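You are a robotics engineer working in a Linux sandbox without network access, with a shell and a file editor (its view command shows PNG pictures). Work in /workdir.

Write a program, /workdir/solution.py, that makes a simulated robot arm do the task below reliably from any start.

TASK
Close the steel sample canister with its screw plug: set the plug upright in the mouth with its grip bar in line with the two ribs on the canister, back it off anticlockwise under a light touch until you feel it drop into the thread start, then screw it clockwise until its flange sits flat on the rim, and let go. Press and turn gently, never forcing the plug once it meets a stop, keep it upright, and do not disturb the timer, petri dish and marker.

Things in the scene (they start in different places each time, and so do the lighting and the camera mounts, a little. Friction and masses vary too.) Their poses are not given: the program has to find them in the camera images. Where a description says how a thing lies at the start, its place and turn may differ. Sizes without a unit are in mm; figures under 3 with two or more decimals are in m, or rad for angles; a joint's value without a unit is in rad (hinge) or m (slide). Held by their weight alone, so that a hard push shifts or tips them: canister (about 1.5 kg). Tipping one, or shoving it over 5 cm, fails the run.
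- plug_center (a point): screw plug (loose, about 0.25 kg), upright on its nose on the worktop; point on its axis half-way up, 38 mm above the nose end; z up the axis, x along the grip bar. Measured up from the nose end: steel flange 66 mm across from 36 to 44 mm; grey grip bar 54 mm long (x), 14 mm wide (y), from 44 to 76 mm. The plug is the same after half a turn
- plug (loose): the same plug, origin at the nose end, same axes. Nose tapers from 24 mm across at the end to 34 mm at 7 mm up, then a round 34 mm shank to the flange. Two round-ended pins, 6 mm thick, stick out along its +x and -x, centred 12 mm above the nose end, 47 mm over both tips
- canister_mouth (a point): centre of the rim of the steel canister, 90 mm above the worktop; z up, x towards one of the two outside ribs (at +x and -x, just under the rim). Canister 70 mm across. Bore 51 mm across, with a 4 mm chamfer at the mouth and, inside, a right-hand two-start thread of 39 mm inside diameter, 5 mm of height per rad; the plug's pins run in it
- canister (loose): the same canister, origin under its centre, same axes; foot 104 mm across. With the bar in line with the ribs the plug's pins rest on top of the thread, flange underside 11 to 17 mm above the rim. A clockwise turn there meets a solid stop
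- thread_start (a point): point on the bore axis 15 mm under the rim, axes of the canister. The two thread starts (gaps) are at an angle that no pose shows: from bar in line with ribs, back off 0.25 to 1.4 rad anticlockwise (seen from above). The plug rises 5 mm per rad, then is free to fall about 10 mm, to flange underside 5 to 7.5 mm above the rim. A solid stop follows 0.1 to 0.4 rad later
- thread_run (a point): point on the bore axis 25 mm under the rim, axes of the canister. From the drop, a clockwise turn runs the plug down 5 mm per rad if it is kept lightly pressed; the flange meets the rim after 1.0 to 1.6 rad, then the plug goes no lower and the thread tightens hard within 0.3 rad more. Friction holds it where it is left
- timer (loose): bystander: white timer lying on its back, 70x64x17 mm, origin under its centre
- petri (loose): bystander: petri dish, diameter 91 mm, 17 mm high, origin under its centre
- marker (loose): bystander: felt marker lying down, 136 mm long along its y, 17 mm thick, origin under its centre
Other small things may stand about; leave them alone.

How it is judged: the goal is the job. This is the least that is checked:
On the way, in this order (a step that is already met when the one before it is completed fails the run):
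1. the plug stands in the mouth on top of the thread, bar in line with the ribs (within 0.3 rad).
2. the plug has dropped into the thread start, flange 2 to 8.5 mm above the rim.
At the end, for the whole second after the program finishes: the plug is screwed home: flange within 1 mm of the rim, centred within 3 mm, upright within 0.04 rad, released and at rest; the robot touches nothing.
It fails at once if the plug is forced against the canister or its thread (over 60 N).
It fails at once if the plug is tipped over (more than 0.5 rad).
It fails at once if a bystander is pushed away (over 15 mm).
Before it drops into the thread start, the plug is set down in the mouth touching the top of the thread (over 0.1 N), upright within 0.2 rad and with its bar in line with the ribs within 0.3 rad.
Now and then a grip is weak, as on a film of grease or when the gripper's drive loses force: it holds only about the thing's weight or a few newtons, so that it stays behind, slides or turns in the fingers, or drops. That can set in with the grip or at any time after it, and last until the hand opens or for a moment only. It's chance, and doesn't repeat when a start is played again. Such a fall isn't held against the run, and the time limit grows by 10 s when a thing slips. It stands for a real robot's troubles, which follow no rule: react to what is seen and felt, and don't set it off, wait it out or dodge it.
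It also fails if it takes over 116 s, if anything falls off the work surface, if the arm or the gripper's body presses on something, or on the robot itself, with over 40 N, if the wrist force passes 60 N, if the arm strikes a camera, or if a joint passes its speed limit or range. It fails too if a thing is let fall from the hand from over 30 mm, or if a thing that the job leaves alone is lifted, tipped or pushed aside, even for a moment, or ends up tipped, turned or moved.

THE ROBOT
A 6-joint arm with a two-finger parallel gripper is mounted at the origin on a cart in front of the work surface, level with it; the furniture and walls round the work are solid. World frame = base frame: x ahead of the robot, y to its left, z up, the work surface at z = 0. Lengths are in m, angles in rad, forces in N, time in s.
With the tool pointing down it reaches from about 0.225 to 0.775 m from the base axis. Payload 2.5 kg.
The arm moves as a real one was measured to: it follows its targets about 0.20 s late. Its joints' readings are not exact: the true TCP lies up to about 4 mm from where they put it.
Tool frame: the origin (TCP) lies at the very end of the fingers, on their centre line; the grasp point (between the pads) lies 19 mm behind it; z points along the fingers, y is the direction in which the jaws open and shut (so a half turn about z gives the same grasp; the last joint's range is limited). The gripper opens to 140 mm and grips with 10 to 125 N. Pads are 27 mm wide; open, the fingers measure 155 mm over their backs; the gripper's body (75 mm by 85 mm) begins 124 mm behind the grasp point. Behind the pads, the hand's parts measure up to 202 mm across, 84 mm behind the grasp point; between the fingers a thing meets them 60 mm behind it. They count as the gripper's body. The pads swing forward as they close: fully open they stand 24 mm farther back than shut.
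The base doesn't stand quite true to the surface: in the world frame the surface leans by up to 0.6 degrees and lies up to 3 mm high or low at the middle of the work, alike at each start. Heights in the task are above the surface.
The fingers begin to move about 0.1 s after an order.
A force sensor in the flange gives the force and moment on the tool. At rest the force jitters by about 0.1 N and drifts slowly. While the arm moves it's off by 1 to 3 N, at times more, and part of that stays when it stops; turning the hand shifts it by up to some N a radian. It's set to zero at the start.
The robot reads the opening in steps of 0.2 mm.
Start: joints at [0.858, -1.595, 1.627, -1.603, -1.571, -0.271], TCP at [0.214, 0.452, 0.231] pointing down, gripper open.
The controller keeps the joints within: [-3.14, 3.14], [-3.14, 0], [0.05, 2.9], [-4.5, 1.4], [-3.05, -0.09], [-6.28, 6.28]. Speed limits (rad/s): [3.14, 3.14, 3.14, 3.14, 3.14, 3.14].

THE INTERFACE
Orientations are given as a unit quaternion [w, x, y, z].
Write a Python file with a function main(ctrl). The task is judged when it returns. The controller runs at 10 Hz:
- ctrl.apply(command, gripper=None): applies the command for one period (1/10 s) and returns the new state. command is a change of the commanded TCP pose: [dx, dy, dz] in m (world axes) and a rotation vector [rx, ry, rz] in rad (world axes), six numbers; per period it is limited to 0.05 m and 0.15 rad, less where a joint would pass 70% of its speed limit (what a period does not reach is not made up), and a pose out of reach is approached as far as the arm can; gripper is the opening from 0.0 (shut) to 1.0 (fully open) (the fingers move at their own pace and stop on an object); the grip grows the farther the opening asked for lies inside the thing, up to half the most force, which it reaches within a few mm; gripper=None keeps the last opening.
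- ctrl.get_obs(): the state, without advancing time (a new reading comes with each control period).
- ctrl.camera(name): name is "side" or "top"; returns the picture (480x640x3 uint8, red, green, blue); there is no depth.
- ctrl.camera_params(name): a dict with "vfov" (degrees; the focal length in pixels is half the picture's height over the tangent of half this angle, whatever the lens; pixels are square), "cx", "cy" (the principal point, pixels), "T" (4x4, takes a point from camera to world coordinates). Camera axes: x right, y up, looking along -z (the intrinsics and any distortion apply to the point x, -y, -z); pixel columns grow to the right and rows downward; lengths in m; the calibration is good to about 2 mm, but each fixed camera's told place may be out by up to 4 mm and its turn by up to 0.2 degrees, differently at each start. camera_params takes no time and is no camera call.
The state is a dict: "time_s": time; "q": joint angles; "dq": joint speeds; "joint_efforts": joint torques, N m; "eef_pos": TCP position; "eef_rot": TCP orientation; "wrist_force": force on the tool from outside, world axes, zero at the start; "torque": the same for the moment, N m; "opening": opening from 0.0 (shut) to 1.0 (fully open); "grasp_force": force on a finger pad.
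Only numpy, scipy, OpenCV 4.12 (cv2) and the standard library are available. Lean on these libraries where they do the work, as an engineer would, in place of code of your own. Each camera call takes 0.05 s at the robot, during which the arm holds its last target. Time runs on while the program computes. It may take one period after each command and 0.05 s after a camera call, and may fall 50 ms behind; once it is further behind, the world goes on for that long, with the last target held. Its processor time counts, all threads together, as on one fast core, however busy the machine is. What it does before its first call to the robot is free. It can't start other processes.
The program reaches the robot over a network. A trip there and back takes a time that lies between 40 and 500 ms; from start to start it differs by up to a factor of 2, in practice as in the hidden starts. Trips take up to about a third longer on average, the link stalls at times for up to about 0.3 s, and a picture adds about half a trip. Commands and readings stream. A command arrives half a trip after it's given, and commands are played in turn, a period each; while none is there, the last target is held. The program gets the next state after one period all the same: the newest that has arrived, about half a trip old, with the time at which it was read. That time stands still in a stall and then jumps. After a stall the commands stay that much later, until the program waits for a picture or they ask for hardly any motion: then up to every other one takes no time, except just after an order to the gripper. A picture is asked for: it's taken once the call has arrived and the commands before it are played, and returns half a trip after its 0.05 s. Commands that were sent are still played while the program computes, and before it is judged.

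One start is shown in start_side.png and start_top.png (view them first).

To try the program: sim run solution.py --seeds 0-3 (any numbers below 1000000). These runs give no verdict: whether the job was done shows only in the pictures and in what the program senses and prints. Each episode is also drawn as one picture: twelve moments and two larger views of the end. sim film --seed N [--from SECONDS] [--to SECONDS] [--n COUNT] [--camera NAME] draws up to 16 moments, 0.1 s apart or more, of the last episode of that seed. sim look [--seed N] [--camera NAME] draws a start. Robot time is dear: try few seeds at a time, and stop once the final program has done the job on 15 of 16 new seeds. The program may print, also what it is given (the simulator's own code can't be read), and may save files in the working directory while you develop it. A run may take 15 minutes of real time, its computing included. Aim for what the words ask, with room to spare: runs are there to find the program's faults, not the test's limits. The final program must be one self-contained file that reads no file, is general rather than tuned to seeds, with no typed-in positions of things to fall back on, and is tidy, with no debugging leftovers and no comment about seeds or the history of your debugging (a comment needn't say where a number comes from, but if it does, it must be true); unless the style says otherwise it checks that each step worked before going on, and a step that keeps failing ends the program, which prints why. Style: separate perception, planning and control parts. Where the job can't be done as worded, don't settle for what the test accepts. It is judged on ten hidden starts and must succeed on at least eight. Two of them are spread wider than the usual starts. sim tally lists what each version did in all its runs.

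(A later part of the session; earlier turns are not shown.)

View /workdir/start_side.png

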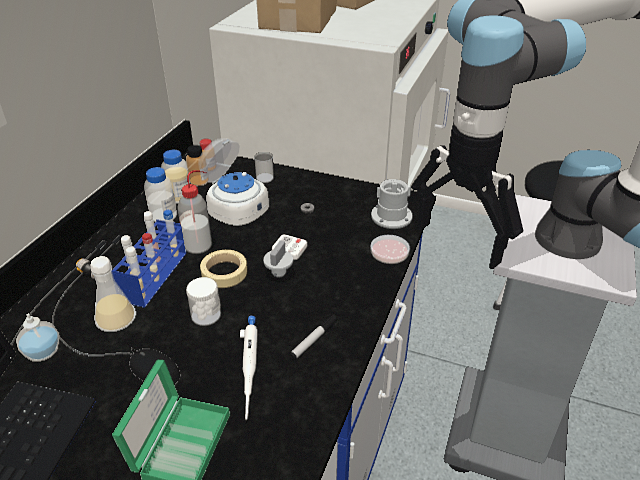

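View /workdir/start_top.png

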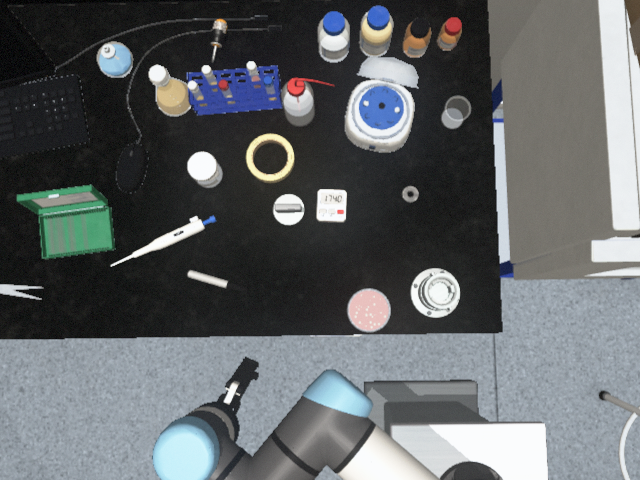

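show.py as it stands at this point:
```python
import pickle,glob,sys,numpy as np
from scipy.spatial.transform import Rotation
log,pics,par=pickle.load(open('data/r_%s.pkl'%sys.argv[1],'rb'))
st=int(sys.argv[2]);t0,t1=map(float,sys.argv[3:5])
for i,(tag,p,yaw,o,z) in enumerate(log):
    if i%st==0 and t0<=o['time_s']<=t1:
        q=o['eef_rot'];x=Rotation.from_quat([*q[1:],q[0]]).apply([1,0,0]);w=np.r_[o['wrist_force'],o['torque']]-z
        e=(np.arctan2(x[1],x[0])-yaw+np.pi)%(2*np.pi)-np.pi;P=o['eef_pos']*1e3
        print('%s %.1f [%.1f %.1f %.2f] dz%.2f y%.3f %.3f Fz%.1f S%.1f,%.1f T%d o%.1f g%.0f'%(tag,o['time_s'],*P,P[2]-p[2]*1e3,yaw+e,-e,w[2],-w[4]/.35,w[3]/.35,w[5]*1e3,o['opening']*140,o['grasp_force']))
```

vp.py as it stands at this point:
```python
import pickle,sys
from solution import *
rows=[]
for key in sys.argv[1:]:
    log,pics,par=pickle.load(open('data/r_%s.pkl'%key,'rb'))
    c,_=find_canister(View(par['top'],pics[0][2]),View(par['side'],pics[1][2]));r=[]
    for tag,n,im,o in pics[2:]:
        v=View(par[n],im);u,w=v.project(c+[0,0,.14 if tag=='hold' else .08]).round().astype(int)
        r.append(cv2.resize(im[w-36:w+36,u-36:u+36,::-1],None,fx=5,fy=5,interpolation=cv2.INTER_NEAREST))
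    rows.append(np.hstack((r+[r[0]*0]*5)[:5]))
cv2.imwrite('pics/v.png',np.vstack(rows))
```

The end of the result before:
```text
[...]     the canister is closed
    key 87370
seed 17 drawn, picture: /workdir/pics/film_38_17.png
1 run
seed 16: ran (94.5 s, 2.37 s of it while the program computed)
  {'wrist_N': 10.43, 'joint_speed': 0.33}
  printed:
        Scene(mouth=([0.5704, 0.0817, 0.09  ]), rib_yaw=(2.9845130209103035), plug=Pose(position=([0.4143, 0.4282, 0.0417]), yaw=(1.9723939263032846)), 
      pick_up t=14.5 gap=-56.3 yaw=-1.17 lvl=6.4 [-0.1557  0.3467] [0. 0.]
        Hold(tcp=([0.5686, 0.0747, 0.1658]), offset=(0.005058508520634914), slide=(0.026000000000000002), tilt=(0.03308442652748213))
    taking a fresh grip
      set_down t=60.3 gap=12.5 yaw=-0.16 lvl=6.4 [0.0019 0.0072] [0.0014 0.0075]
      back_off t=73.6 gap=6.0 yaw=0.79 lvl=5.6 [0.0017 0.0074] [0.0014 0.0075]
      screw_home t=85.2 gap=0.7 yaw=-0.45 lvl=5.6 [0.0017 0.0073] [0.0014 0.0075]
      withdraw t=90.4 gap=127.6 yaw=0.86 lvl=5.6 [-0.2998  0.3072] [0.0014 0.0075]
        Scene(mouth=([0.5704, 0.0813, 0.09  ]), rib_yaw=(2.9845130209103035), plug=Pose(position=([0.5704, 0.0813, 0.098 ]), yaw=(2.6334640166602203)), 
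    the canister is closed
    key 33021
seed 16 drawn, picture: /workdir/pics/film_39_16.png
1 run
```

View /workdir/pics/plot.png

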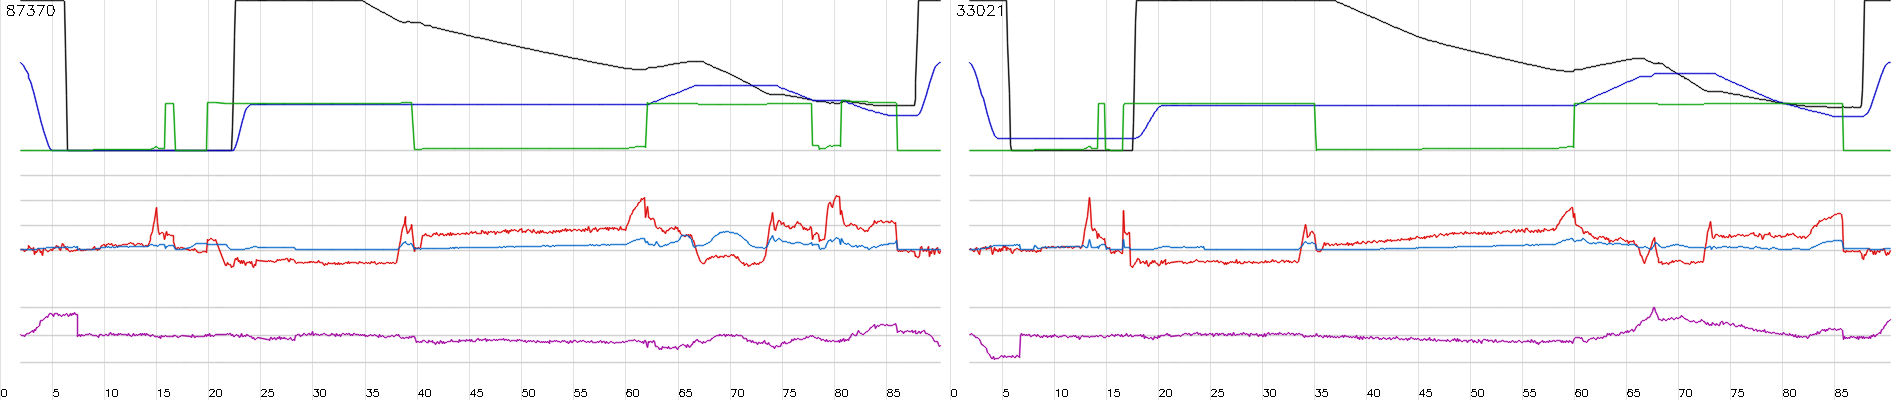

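```bash
cd /workdir; python3 show.py 87370 3 59 87; python3 vp.py 87370 33021
```

View /workdir/pics/v.png

```text
set_d/grip/touch 59.0 [515.0 128.0 117.81] dz0.80 y-0.140 -0.000 Fz4.4 S0.3,1.0 T-57 o14.9 g2
set_d/grip/touch 59.3 [515.0 128.0 117.62] dz0.80 y-0.140 -0.000 Fz3.9 S0.3,1.0 T-52 o14.9 g2
set_d/grip/touch 59.6 [515.0 128.0 117.41] dz0.81 y-0.140 -0.000 Fz4.1 S0.2,1.0 T-53 o14.9 g2
set_d/grip/touch 59.9 [515.0 128.0 117.24] dz0.83 y-0.140 -0.000 Fz4.0 S0.3,1.0 T-45 o14.9 g2
set_d/grip/touch 60.2 [515.0 128.0 117.08] dz0.81 y-0.139 -0.000 Fz5.5 S-0.2,1.3 T-38 o14.9 g3
set_d/grip/touch 60.5 [515.1 128.1 117.01] dz0.87 y-0.139 -0.000 Fz7.0 S-0.6,1.6 T-38 o14.9 g3
set_d/grip/touch 60.8 [515.1 128.1 116.93] dz0.88 y-0.139 -0.000 Fz8.1 S-0.9,1.7 T-35 o14.9 g4
set_d/grip/touch 61.1 [515.1 128.1 116.89] dz0.93 y-0.139 -0.000 Fz9.0 S-1.2,1.7 T-45 o14.9 g4
set_d/grip 61.4 [515.2 128.1 116.85] dz0.01 y-0.139 -0.000 Fz9.6 S-1.4,1.7 T-43 o14.9 g5
set_d/grip 61.7 [515.1 128.1 116.78] dz-0.06 y-0.139 -0.000 Fz10.2 S-1.5,1.6 T-59 o14.9 g5
set_d/grip 62.0 [515.1 128.1 117.28] dz0.44 y-0.140 -0.000 Fz8.6 S-1.6,0.7 T-89 o11.7 g63
back_ 62.3 [515.0 128.1 117.40] dz0.23 y-0.139 0.022 Fz6.3 S-0.4,0.9 T-46 o11.7 g62
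back_ 62.6 [515.0 128.1 117.41] dz-0.09 y-0.140 0.088 Fz6.3 S-0.3,0.9 T-41 o11.7 g62
back_ 62.9 [515.0 128.0 117.58] dz0.03 y-0.119 0.076 Fz4.4 S0.5,1.6 T-80 o11.7 g62
back_ 63.2 [514.9 127.5 117.86] dz0.02 y-0.063 0.074 Fz4.5 S0.1,0.7 T-103 o11.7 g62
back_ 63.5 [514.9 127.3 117.97] dz-0.01 y-0.042 0.083 Fz3.7 S0.0,0.8 T-86 o11.7 g62
back_ 63.8 [514.8 127.0 118.18] dz-0.03 y0.005 0.074 Fz3.2 S-0.1,1.2 T-89 o11.7 g62
back_ 64.1 [514.8 126.8 118.35] dz-0.06 y0.038 0.082 Fz4.0 S-0.5,1.0 T-85 o11.7 g62
back_ 64.4 [514.8 126.6 118.55] dz-0.01 y0.074 0.076 Fz4.6 S-0.7,1.3 T-100 o11.7 g62
back_ 64.7 [514.8 126.2 118.72] dz-0.06 y0.114 0.081 Fz4.7 S-1.0,1.3 T-81 o11.7 g62
back_ 65.0 [514.8 126.1 118.92] dz-0.01 y0.148 0.078 Fz3.8 S-0.8,1.7 T-90 o11.7 g62
back_ 65.3 [514.9 125.9 119.06] dz-0.05 y0.189 0.075 Fz3.0 S-0.6,2.8 T-73 o11.7 g62
back_ 65.6 [514.9 125.7 119.16] dz-0.07 y0.224 0.077 Fz2.6 S-0.4,2.9 T-74 o11.7 g62
back_ 65.9 [515.0 125.5 119.35] dz-0.01 y0.261 0.075 Fz2.9 S-0.2,2.8 T-69 o11.7 g62
back_ 66.2 [515.0 125.3 119.50] dz-0.02 y0.299 0.077 Fz3.0 S-0.1,2.4 T-86 o11.7 g62
back_ 66.5 [515.1 124.9 119.60] dz-0.06 y0.334 0.078 Fz1.9 S0.3,0.8 T-44 o11.7 g62
back_ 66.8 [515.1 124.5 119.59] dz-0.14 y0.373 0.077 Fz-0.8 S0.8,-0.3 T-33 o11.7 g61
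back_ 67.1 [515.1 124.3 119.58] dz0.97 y0.410 0.040 Fz-2.3 S0.9,-0.2 T-44 o11.7 g61
back_ 67.4 [515.2 124.1 119.51] dz1.09 y0.442 0.008 Fz-2.6 S1.0,0.1 T-44 o11.7 g61
back_ 67.7 [515.3 124.0 118.73] dz0.95 y0.450 0.000 Fz-1.9 S1.2,-0.6 T-50 o11.7 g61
back_ 68.0 [515.3 123.9 118.40] dz1.12 y0.450 0.000 Fz-1.5 S1.2,-0.9 T-37 o11.7 g61
back_ 68.3 [515.4 123.8 117.82] dz0.95 y0.450 0.000 Fz-1.3 S1.5,-1.8 T-27 o11.7 g61
back_ 68.6 [515.4 123.8 117.39] dz1.08 y0.450 0.000 Fz-1.2 S1.7,-2.3 T-9 o11.7 g61
back_ 68.9 [515.5 123.7 116.92] dz0.98 y0.450 0.000 Fz-1.6 S1.9,-2.6 T-4 o11.7 g61
back_ 69.2 [515.5 123.6 116.40] dz1.05 y0.450 0.000 Fz-1.3 S2.1,-2.9 T-3 o11.7 g61
back_ 69.5 [515.6 123.5 116.01] dz1.05 y0.450 0.000 Fz-1.2 S2.1,-3.0 T-7 o11.7 g61
back_ 69.8 [515.7 123.4 115.49] dz1.00 y0.450 0.000 Fz-1.2 S2.1,-3.0 T5 o11.7 g61
back_ 70.1 [515.7 123.4 115.05] dz1.10 y0.450 0.000 Fz-1.0 S1.9,-3.0 T0 o11.7 g61
back_ 70.4 [515.8 123.2 114.58] dz1.07 y0.450 0.000 Fz-1.4 S1.9,-2.8 T-7 o11.7 g61
back_ 70.7 [515.8 123.1 114.03] dz1.03 y0.450 0.000 Fz-1.3 S1.9,-2.7 T-3 o11.7 g61
back_ 71.0 [515.8 123.1 113.56] dz1.05 y0.450 0.000 Fz-2.2 S1.8,-2.3 T-4 o11.7 g61
back_ 71.3 [515.8 123.1 112.98] dz1.03 y0.450 0.000 Fz-2.6 S1.5,-1.7 T-27 o11.7 g61
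back_/touch 71.6 [515.8 123.1 112.45] dz1.04 y0.450 0.000 Fz-2.9 S1.2,-1.1 T-43 o11.7 g61
back_/touch 71.9 [515.8 123.1 111.86] dz1.04 y0.450 -0.000 Fz-3.2 S0.8,-0.5 T-39 o11.7 g61
back_/touch 72.2 [515.8 123.2 111.29] dz1.01 y0.450 -0.000 Fz-2.8 S0.7,-0.1 T-57 o11.7 g61
back_/touch 72.5 [515.7 123.2 110.67] dz0.97 y0.450 -0.000 Fz-2.8 S0.5,0.0 T-56 o11.7 g61
back_/touch 72.8 [515.8 123.2 110.14] dz0.99 y0.450 0.000 Fz-2.5 S0.5,0.0 T-56 o11.7 g61
back_/touch 73.1 [515.7 123.2 109.55] dz0.98 y0.450 -0.000 Fz-2.4 S0.4,-0.0 T-63 o11.7 g61
back_/touch 73.4 [515.8 123.2 109.11] dz1.05 y0.450 -0.000 Fz-1.0 S0.0,-0.4 T-61 o11.7 g61
back_/touch 73.7 [515.9 123.1 108.75] dz0.26 y0.450 -0.000 Fz3.0 S-1.3,-0.5 T-57 o11.7 g62
back_/touch 74.0 [516.0 123.1 108.47] dz0.26 y0.450 -0.000 Fz7.5 S-2.8,-0.5 T-81 o11.7 g62
back_/touch 74.3 [515.9 123.1 108.65] dz0.34 y0.450 -0.000 Fz3.9 S-1.7,-0.5 T-84 o11.7 g62
screw 74.6 [516.0 123.1 108.59] dz0.56 y0.450 -0.044 Fz6.0 S-2.2,-0.5 T-85 o11.7 g62
screw 74.9 [515.9 123.1 108.55] dz0.78 y0.450 -0.090 Fz5.2 S-1.8,-0.5 T-64 o11.7 g62
screw 75.2 [515.8 123.3 108.39] dz0.64 y0.409 -0.069 Fz5.0 S-1.6,-0.5 T-49 o11.7 g62
screw 75.5 [515.7 123.6 108.18] dz0.82 y0.365 -0.083 Fz4.7 S-1.4,-0.7 T-61 o11.7 g62
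screw 75.8 [515.5 123.8 107.99] dz0.73 y0.338 -0.075 Fz4.3 S-1.3,-0.4 T-49 o11.7 g62
screw 76.1 [515.5 124.1 107.76] dz0.75 y0.291 -0.075 Fz4.4 S-1.2,-0.5 T-23 o11.7 g62
screw 76.4 [515.4 124.4 107.66] dz0.76 y0.262 -0.079 Fz5.7 S-1.4,-0.4 T-27 o11.7 g62
screw 76.7 [515.4 124.7 107.41] dz0.72 y0.222 -0.076 Fz5.3 S-1.4,-0.3 T-32 o11.7 g62
screw 77.0 [515.3 124.9 107.21] dz0.75 y0.184 -0.080 Fz4.1 S-1.1,-0.4 T-22 o11.7 g62
screw 77.3 [515.2 125.2 107.03] dz0.72 y0.148 -0.076 Fz4.3 S-1.1,-0.3 T-12 o11.7 g62
screw 77.6 [515.2 125.5 106.83] dz0.74 y0.109 -0.078 Fz4.1 S-1.2,-0.1 T-12 o11.7 g62
screw 77.9 [515.1 125.8 106.57] dz0.65 y0.075 -0.078 Fz2.2 S-0.8,0.0 T-7 o13.7 g6
screw/grip 78.2 [515.1 126.1 106.34] dz0.42 y0.036 -0.039 Fz3.2 S-1.1,-0.0 T-17 o13.9 g6
screw/grip 78.5 [515.1 126.3 106.12] dz0.20 y0.004 -0.007 Fz1.8 S0.1,-0.2 T-27 o14.9 g1
screw/grip/touch 78.8 [515.1 126.3 106.12] dz1.20 y-0.002 -0.001 Fz2.0 S-0.0,-0.2 T-31 o14.9 g2
screw/grip/touch 79.1 [515.2 126.3 106.02] dz1.13 y-0.003 -0.000 Fz3.5 S-0.4,-0.3 T-44 o14.9 g2
screw/grip/touch 79.4 [515.4 126.3 105.75] dz0.89 y-0.003 -0.000 Fz9.0 S-1.9,-0.2 T-48 o14.9 g5
screw/grip/touch 79.7 [515.4 126.3 105.71] dz0.95 y-0.003 -0.000 Fz8.7 S-1.8,-0.1 T-44 o14.9 g5
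screw/grip/touch 80.0 [515.4 126.3 105.65] dz0.85 y-0.003 -0.000 Fz10.1 S-2.1,-0.1 T-45 o14.9 g6
screw/grip 80.3 [515.4 126.3 105.58] dz-0.07 y-0.003 -0.000 Fz10.8 S-2.4,-0.1 T-46 o14.9 g6
screw/grip 80.6 [515.4 126.3 105.71] dz0.05 y-0.003 -0.000 Fz7.1 S-1.2,-0.0 T-34 o14.9 g5
screw/grip 80.9 [515.2 126.5 106.05] dz0.40 y-0.003 -0.000 Fz5.1 S-0.7,1.1 T-44 o11.7 g65
screw 81.2 [515.2 126.5 106.05] dz0.67 y-0.003 -0.066 Fz4.9 S-0.6,1.1 T-29 o11.7 g65
screw 81.5 [515.3 126.5 106.12] dz0.84 y-0.008 -0.085 Fz5.4 S-0.7,0.5 T-15 o11.7 g65
screw 81.8 [515.3 126.7 105.87] dz0.67 y-0.063 -0.068 Fz4.9 S-0.1,-0.7 T3 o11.7 g65
screw 82.1 [515.3 126.9 105.75] dz0.78 y-0.092 -0.086 Fz4.9 S0.1,-0.8 T-4 o11.7 g65
screw 82.4 [515.4 127.1 105.60] dz0.71 y-0.130 -0.073 Fz4.2 S0.3,-0.8 T17 o11.7 g64
screw 82.7 [515.4 127.4 105.39] dz0.73 y-0.173 -0.080 Fz4.1 S0.1,-0.8 T2 o11.7 g64
screw 83.0 [515.4 127.7 105.25] dz0.70 y-0.203 -0.077 Fz3.9 S0.3,-0.4 T27 o11.7 g64
screw 83.3 [515.5 128.1 105.12] dz0.77 y-0.245 -0.077 Fz4.5 S-0.0,0.1 T42 o11.7 g64
screw 83.6 [515.6 128.4 105.01] dz0.61 y-0.278 -0.050 Fz5.1 S-0.2,0.6 T63 o11.7 g63
screw 83.9 [515.7 128.6 104.96] dz0.63 y-0.310 -0.054 Fz5.6 S-0.1,0.6 T50 o11.7 g63
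screw 84.2 [515.8 128.8 104.94] dz0.63 y-0.326 -0.051 Fz5.7 S0.2,0.7 T62 o11.7 g63
screw 84.5 [515.9 129.0 104.92] dz0.64 y-0.359 -0.049 Fz5.8 S0.6,0.8 T77 o11.7 g63
screw 84.8 [516.0 129.1 104.92] dz0.71 y-0.376 -0.054 Fz5.5 S0.7,0.8 T70 o11.7 g63
screw 85.1 [516.1 129.3 104.88] dz0.63 y-0.405 -0.048 Fz5.7 S0.9,0.8 T71 o11.7 g63
withd 85.4 [516.1 129.5 104.83] dz-0.05 y-0.428 -0.045 Fz5.9 S1.0,0.8 T71 o11.7 g63
withd 85.7 [516.2 129.6 104.82] dz-0.06 y-0.451 -0.022 Fz5.4 S1.1,0.8 T75 o11.7 g63
withd 86.0 [515.8 129.6 104.79] dz-0.09 y-0.471 -0.002 Fz-0.2 S-0.1,0.1 T17 o16.5 g0
withd 86.3 [515.8 129.6 104.88] dz-0.01 y-0.473 -0.000 Fz-0.2 S-0.0,0.2 T29 o31.0 g0
withd 86.6 [515.8 129.6 104.90] dz0.02 y-0.473 -0.000 Fz-0.1 S-0.0,0.2 T11 o45.6 g0
withd 86.9 [515.8 129.7 104.90] dz0.01 y-0.473 -0.000 Fz-0.2 S-0.0,0.1 T23 o60.1 g0
```

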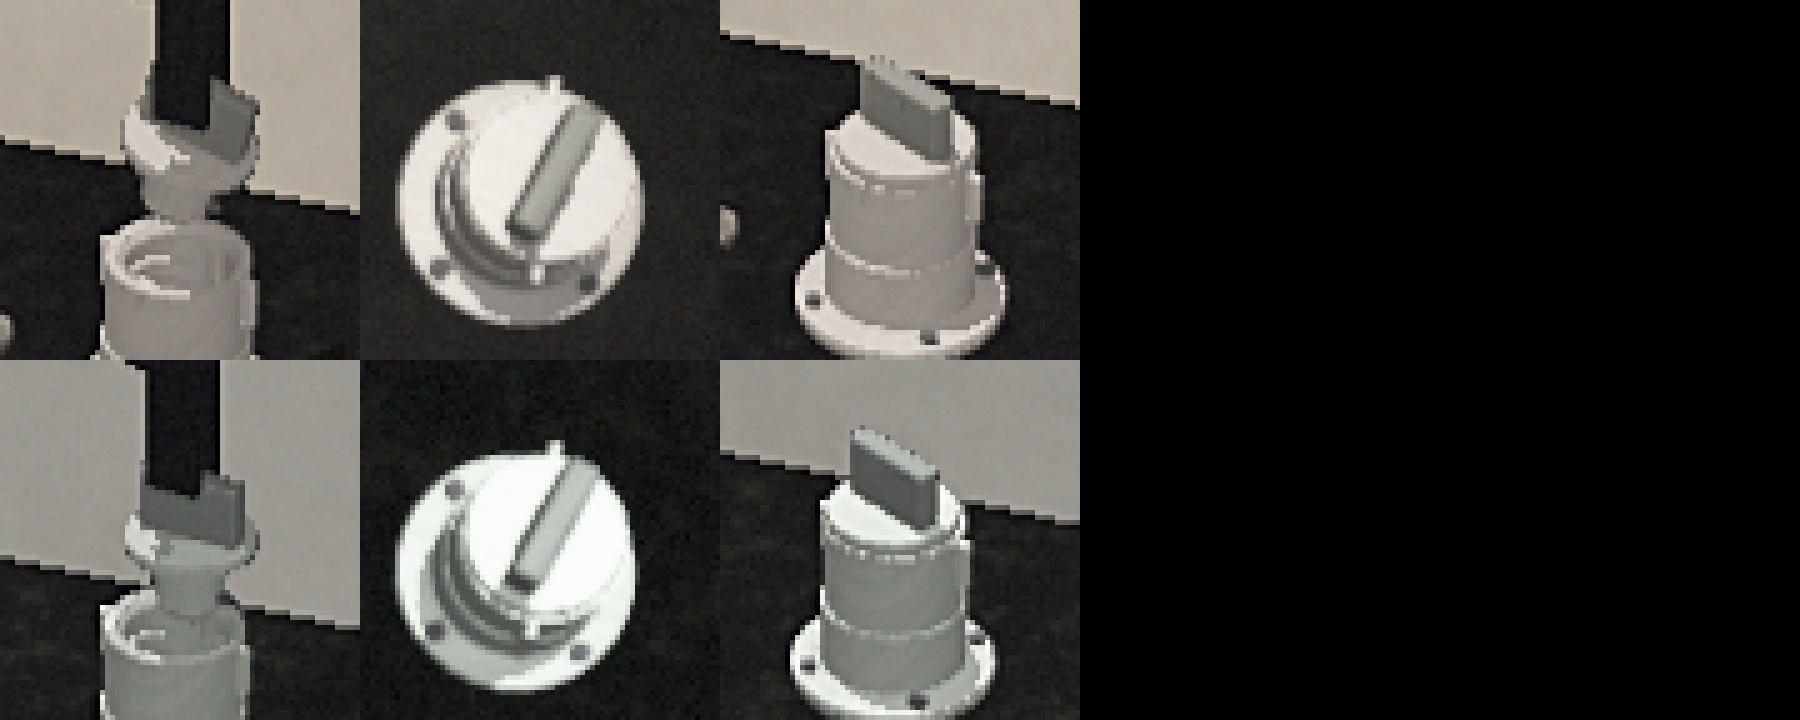

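```bash
cd /workdir; python3 - <<'E'
import pickle,numpy as np
from scipy.spatial.transform import Rotation
for key in ('87370','33021','49935'):
    log,pics,par=pickle.load(open('data/r_%s.pkl'%key,'rb'))
    for l in log[::130]:
        o=l[3];print(key,'%.0f'%o['time_s'],Rotation.from_quat(np.roll(o['eef_rot'],-1)).apply([0,0,1]).round(4))
E
python3 show.py 33021 4 71 87;  python3 show.py 49935 5 50 68
```

```text
87370 2 [ 1.e-04  0.e+00 -1.e+00]
87370 15 [ 2.1e-03  3.0e-04 -1.0e+00]
87370 30 [-6.e-04 -0.e+00 -1.e+00]
87370 43 [ 7.e-04  1.e-04 -1.e+00]
87370 56 [ 1.1e-03  3.0e-04 -1.0e+00]
87370 69 [ 4.e-04 -8.e-04 -1.e+00]
87370 82 [ 1.2e-03 -2.0e-04 -1.0e+00]
33021 2 [ 0.e+00  1.e-04 -1.e+00]
33021 15 [ 9.e-04  5.e-04 -1.e+00]
33021 29 [-5.e-04  0.e+00 -1.e+00]
33021 42 [ 5.e-04 -1.e-04 -1.e+00]
33021 55 [ 9.e-04 -3.e-04 -1.e+00]
33021 68 [ 6.e-04  2.e-04 -1.e+00]
33021 81 [ 9.e-04 -1.e-04 -1.e+00]
49935 2 [ 0.  0. -1.]
49935 15 [ 1.3e-03  4.0e-04 -1.0e+00]
49935 29 [-6.e-04 -0.e+00 -1.e+00]
49935 42 [ 0.001 -0.    -1.   ]
49935 55 [ 0.0012 -0.     -1.    ]
49935 68 [-1.e-04  0.e+00 -1.e+00]
back_/touch 71.4 [575.2 92.6 112.42] dz0.98 y0.790 -0.000 Fz-2.5 S0.3,-0.3 T96 o11.7 g61
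back_/touch 71.8 [575.2 92.6 111.57] dz0.98 y0.790 0.000 Fz-2.5 S0.3,-0.3 T93 o11.7 g61
back_/touch 72.2 [575.2 92.6 110.70] dz0.98 y0.790 -0.000 Fz-2.3 S0.3,-0.3 T95 o11.7 g61
back_/touch 72.6 [575.3 92.6 109.94] dz1.06 y0.790 -0.000 Fz-0.6 S-0.0,-0.3 T94 o11.7 g61
back_/touch 73.0 [575.5 92.6 109.55] dz0.29 y0.790 -0.000 Fz4.6 S-0.6,-0.2 T67 o11.7 g62
back_/touch 73.4 [575.6 92.6 109.64] dz0.39 y0.790 0.000 Fz2.2 S0.7,-0.2 T80 o11.7 g62
screw 73.8 [575.6 92.6 109.54] dz0.52 y0.790 -0.044 Fz3.1 S0.4,-0.2 T76 o11.7 g62
screw 74.2 [575.7 92.5 109.53] dz0.76 y0.772 -0.077 Fz2.8 S0.6,-0.0 T96 o11.7 g62
screw 74.6 [575.9 92.3 109.17] dz0.76 y0.706 -0.081 Fz2.5 S0.7,-0.1 T93 o11.7 g62
screw 75.0 [576.1 92.1 108.90] dz0.72 y0.651 -0.072 Fz3.1 S0.6,-0.1 T77 o11.7 g62
screw 75.4 [576.2 91.9 108.64] dz0.75 y0.600 -0.079 Fz2.8 S0.6,0.1 T86 o11.7 g62
screw 75.8 [576.4 91.6 108.38] dz0.76 y0.539 -0.076 Fz3.1 S0.6,-0.2 T69 o11.7 g62
screw 76.2 [576.5 91.4 108.12] dz0.74 y0.488 -0.078 Fz3.0 S0.6,-0.3 T62 o11.7 g62
screw 76.6 [576.6 91.1 107.84] dz0.74 y0.431 -0.077 Fz3.0 S0.4,-0.2 T51 o11.7 g62
screw 77.0 [576.8 90.9 107.60] dz0.76 y0.374 -0.076 Fz3.3 S0.3,-0.0 T44 o11.7 g62
screw 77.4 [576.9 90.6 107.33] dz0.72 y0.319 -0.076 Fz2.9 S0.4,-0.3 T36 o11.7 g62
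screw 77.8 [576.9 90.3 107.03] dz0.75 y0.263 -0.076 Fz2.7 S0.4,-0.3 T35 o11.7 g62
screw 78.2 [577.0 90.0 106.80] dz0.73 y0.207 -0.076 Fz2.5 S0.3,-0.2 T27 o11.7 g62
screw 78.6 [577.0 89.8 106.52] dz0.73 y0.151 -0.076 Fz3.2 S0.2,0.0 T28 o11.7 g62
screw 79.0 [577.1 89.5 106.23] dz0.69 y0.095 -0.076 Fz2.8 S0.2,-0.3 T10 o11.7 g62
screw 79.4 [577.1 89.1 105.99] dz0.59 y0.039 -0.046 Fz2.8 S0.2,-0.4 T12 o11.7 g62
screw 79.8 [577.1 89.0 105.70] dz0.54 y-0.010 -0.052 Fz2.9 S0.1,-0.1 T6 o11.7 g62
screw 80.2 [577.1 88.8 105.58] dz0.62 y-0.041 -0.049 Fz2.6 S0.1,-0.1 T17 o11.7 g62
screw 80.6 [577.1 88.6 105.42] dz0.62 y-0.077 -0.053 Fz2.9 S0.0,0.1 T-1 o11.7 g62
screw 81.0 [577.1 88.4 105.24] dz0.62 y-0.118 -0.050 Fz3.3 S0.0,-0.2 T2 o11.7 g62
screw 81.3 [577.1 88.2 105.10] dz0.64 y-0.147 -0.054 Fz2.9 S0.0,-0.4 T-12 o11.7 g62
screw 81.8 [577.0 88.0 104.87] dz0.62 y-0.185 -0.055 Fz2.8 S0.0,-0.2 T-9 o11.7 g62
screw 82.2 [577.0 87.9 104.70] dz0.55 y-0.217 -0.048 Fz2.7 S-0.0,-0.1 T-13 o11.7 g62
screw 82.6 [576.9 87.8 104.61] dz0.65 y-0.246 -0.055 Fz2.9 S-0.0,-0.0 T-17 o11.7 g62
screw 83.0 [577.0 87.6 104.49] dz0.65 y-0.279 -0.051 Fz4.2 S-0.5,-0.3 T6 o11.7 g62
screw 83.4 [576.9 87.4 104.40] dz0.59 y-0.309 -0.054 Fz5.3 S-0.8,-0.3 T25 o11.7 g62
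screw 83.8 [576.8 87.2 104.35] dz0.60 y-0.343 -0.051 Fz5.9 S-1.3,-0.4 T34 o11.7 g62
screw 84.2 [576.8 87.1 104.36] dz0.67 y-0.372 -0.053 Fz6.0 S-1.5,-0.3 T25 o11.7 g62
screw 84.6 [576.7 86.9 104.28] dz0.62 y-0.406 -0.052 Fz6.6 S-1.8,-0.0 T45 o11.7 g62
screw 85.0 [576.7 86.8 104.30] dz0.64 y-0.435 -0.052 Fz6.8 S-1.8,0.1 T38 o11.7 g62
withd 85.4 [576.6 86.7 104.28] dz0.01 y-0.469 -0.035 Fz7.3 S-1.9,0.2 T43 o11.7 g62
withd 85.8 [576.5 86.5 104.35] dz0.07 y-0.498 -0.006 Fz6.0 S-1.5,0.3 T29 o11.7 g62
withd 86.2 [576.2 86.6 104.27] dz-0.01 y-0.504 -0.000 Fz-0.2 S-0.1,0.2 T-20 o29.9 g0
withd 86.6 [576.2 86.6 104.28] dz0.01 y-0.504 0.000 Fz-0.3 S-0.1,0.2 T-10 o49.2 g0
withd 87.0 [576.2 86.6 104.30] dz0.02 y-0.504 0.000 Fz-0.3 S-0.1,0.3 T-16 o68.7 g0
back_/touch 50.2 [532.2 123.8 111.56] dz1.08 y1.454 -0.000 Fz-2.7 S0.1,0.0 T115 o11.7 g61
back_/touch 50.7 [532.1 123.8 110.63] dz1.00 y1.454 -0.000 Fz-2.4 S-0.0,0.0 T108 o11.7 g61
back_/touch 51.2 [532.1 123.8 109.78] dz1.01 y1.454 -0.000 Fz-2.7 S0.0,0.0 T112 o11.7 g61
back_/touch 51.7 [532.4 123.8 109.19] dz0.25 y1.454 -0.000 Fz2.0 S-0.5,0.0 T84 o11.7 g62
back_/touch 52.2 [532.6 123.8 108.91] dz0.31 y1.454 0.000 Fz7.4 S-1.9,0.0 T48 o11.7 g62
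screw 52.7 [532.5 123.8 109.07] dz0.68 y1.454 -0.066 Fz4.2 S-0.6,0.0 T65 o11.7 g62
screw 53.2 [532.7 123.7 108.97] dz0.73 y1.429 -0.074 Fz3.8 S-0.2,-0.0 T100 o11.7 g62
screw 53.7 [533.1 123.6 108.60] dz0.74 y1.365 -0.087 Fz3.9 S0.2,-0.1 T83 o11.7 g62
screw 54.2 [533.4 123.6 108.28] dz0.67 y1.303 -0.072 Fz3.6 S-0.0,-0.0 T90 o11.7 g62
screw 54.7 [533.7 123.5 108.13] dz0.79 y1.258 -0.080 Fz3.4 S-0.1,-0.0 T72 o11.7 g62
screw 55.2 [534.0 123.4 107.84] dz0.79 y1.195 -0.081 Fz4.0 S-0.0,0.0 T67 o11.7 g62
screw 55.7 [534.3 123.3 107.52] dz0.69 y1.139 -0.076 Fz3.4 S0.2,-0.1 T64 o11.7 g62
screw 56.2 [534.5 123.1 107.26] dz0.73 y1.088 -0.082 Fz3.1 S0.0,-0.0 T63 o11.7 g62
screw 56.7 [534.8 123.0 106.96] dz0.74 y1.028 -0.080 Fz3.8 S-0.1,0.0 T60 o11.7 g62
screw 57.2 [535.2 122.7 106.72] dz0.60 y0.972 -0.046 Fz3.7 S0.1,-0.0 T56 o11.7 g62
screw 57.7 [535.3 122.6 106.48] dz0.63 y0.929 -0.060 Fz2.9 S0.3,-0.1 T27 o11.7 g62
screw 58.2 [535.5 122.5 106.27] dz0.60 y0.890 -0.049 Fz3.2 S0.0,0.0 T45 o11.7 g62
screw 58.7 [535.6 122.4 106.10] dz0.60 y0.860 -0.054 Fz3.2 S0.0,-0.0 T22 o11.7 g62
screw 59.2 [535.8 122.2 105.95] dz0.67 y0.816 -0.053 Fz3.9 S-0.1,0.0 T38 o11.7 g62
screw 59.7 [536.0 122.1 105.76] dz0.60 y0.782 -0.051 Fz4.0 S0.0,-0.0 T30 o11.7 g62
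screw 60.2 [536.1 121.9 105.55] dz0.62 y0.745 -0.054 Fz3.3 S0.2,-0.1 T30 o11.7 g62
screw 60.7 [536.2 121.8 105.37] dz0.60 y0.705 -0.052 Fz2.7 S0.2,-0.1 T29 o11.7 g62
screw 61.2 [536.4 121.6 105.20] dz0.64 y0.671 -0.052 Fz3.5 S0.0,-0.0 T27 o11.7 g62
screw 61.7 [536.5 121.4 104.98] dz0.61 y0.633 -0.054 Fz3.4 S-0.0,-0.0 T17 o11.7 g62
screw 62.2 [536.7 121.3 104.82] dz0.58 y0.594 -0.052 Fz3.8 S-0.1,-0.0 T17 o11.7 g62
screw 62.7 [536.8 121.1 104.66] dz0.59 y0.558 -0.053 Fz3.5 S0.1,-0.1 T6 o11.7 g62
screw 63.2 [536.9 120.9 104.43] dz0.55 y0.520 -0.053 Fz3.3 S0.2,-0.2 T7 o11.7 g62
screw 63.7 [537.0 120.7 104.23] dz0.60 y0.482 -0.053 Fz3.3 S0.1,-0.1 T4 o11.7 g62
screw 64.2 [537.0 120.5 104.02] dz0.60 y0.446 -0.053 Fz3.4 S0.0,-0.0 T9 o11.7 g62
screw 64.7 [537.2 120.4 103.91] dz0.64 y0.408 -0.052 Fz4.5 S-0.1,0.1 T7 o11.7 g62
screw 65.2 [537.4 120.2 103.83] dz0.62 y0.370 -0.052 Fz4.9 S0.4,0.3 T20 o11.7 g62
screw 65.7 [537.5 120.0 103.77] dz0.62 y0.335 -0.053 Fz5.4 S0.7,0.5 T27 o11.7 g62
screw 66.2 [537.6 119.9 103.78] dz0.67 y0.296 -0.054 Fz5.5 S0.9,0.6 T43 o11.7 g62
screw 66.7 [537.7 119.6 103.75] dz0.68 y0.258 -0.052 Fz5.6 S0.9,0.7 T34 o11.7 g62
withd 67.2 [537.8 119.4 103.75] dz0.01 y0.222 -0.032 Fz5.8 S0.9,0.6 T39 o11.7 g62
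withd 67.7 [537.6 119.2 103.86] dz0.11 y0.192 -0.002 Fz1.5 S1.0,0.0 T20 o11.7 g62
```

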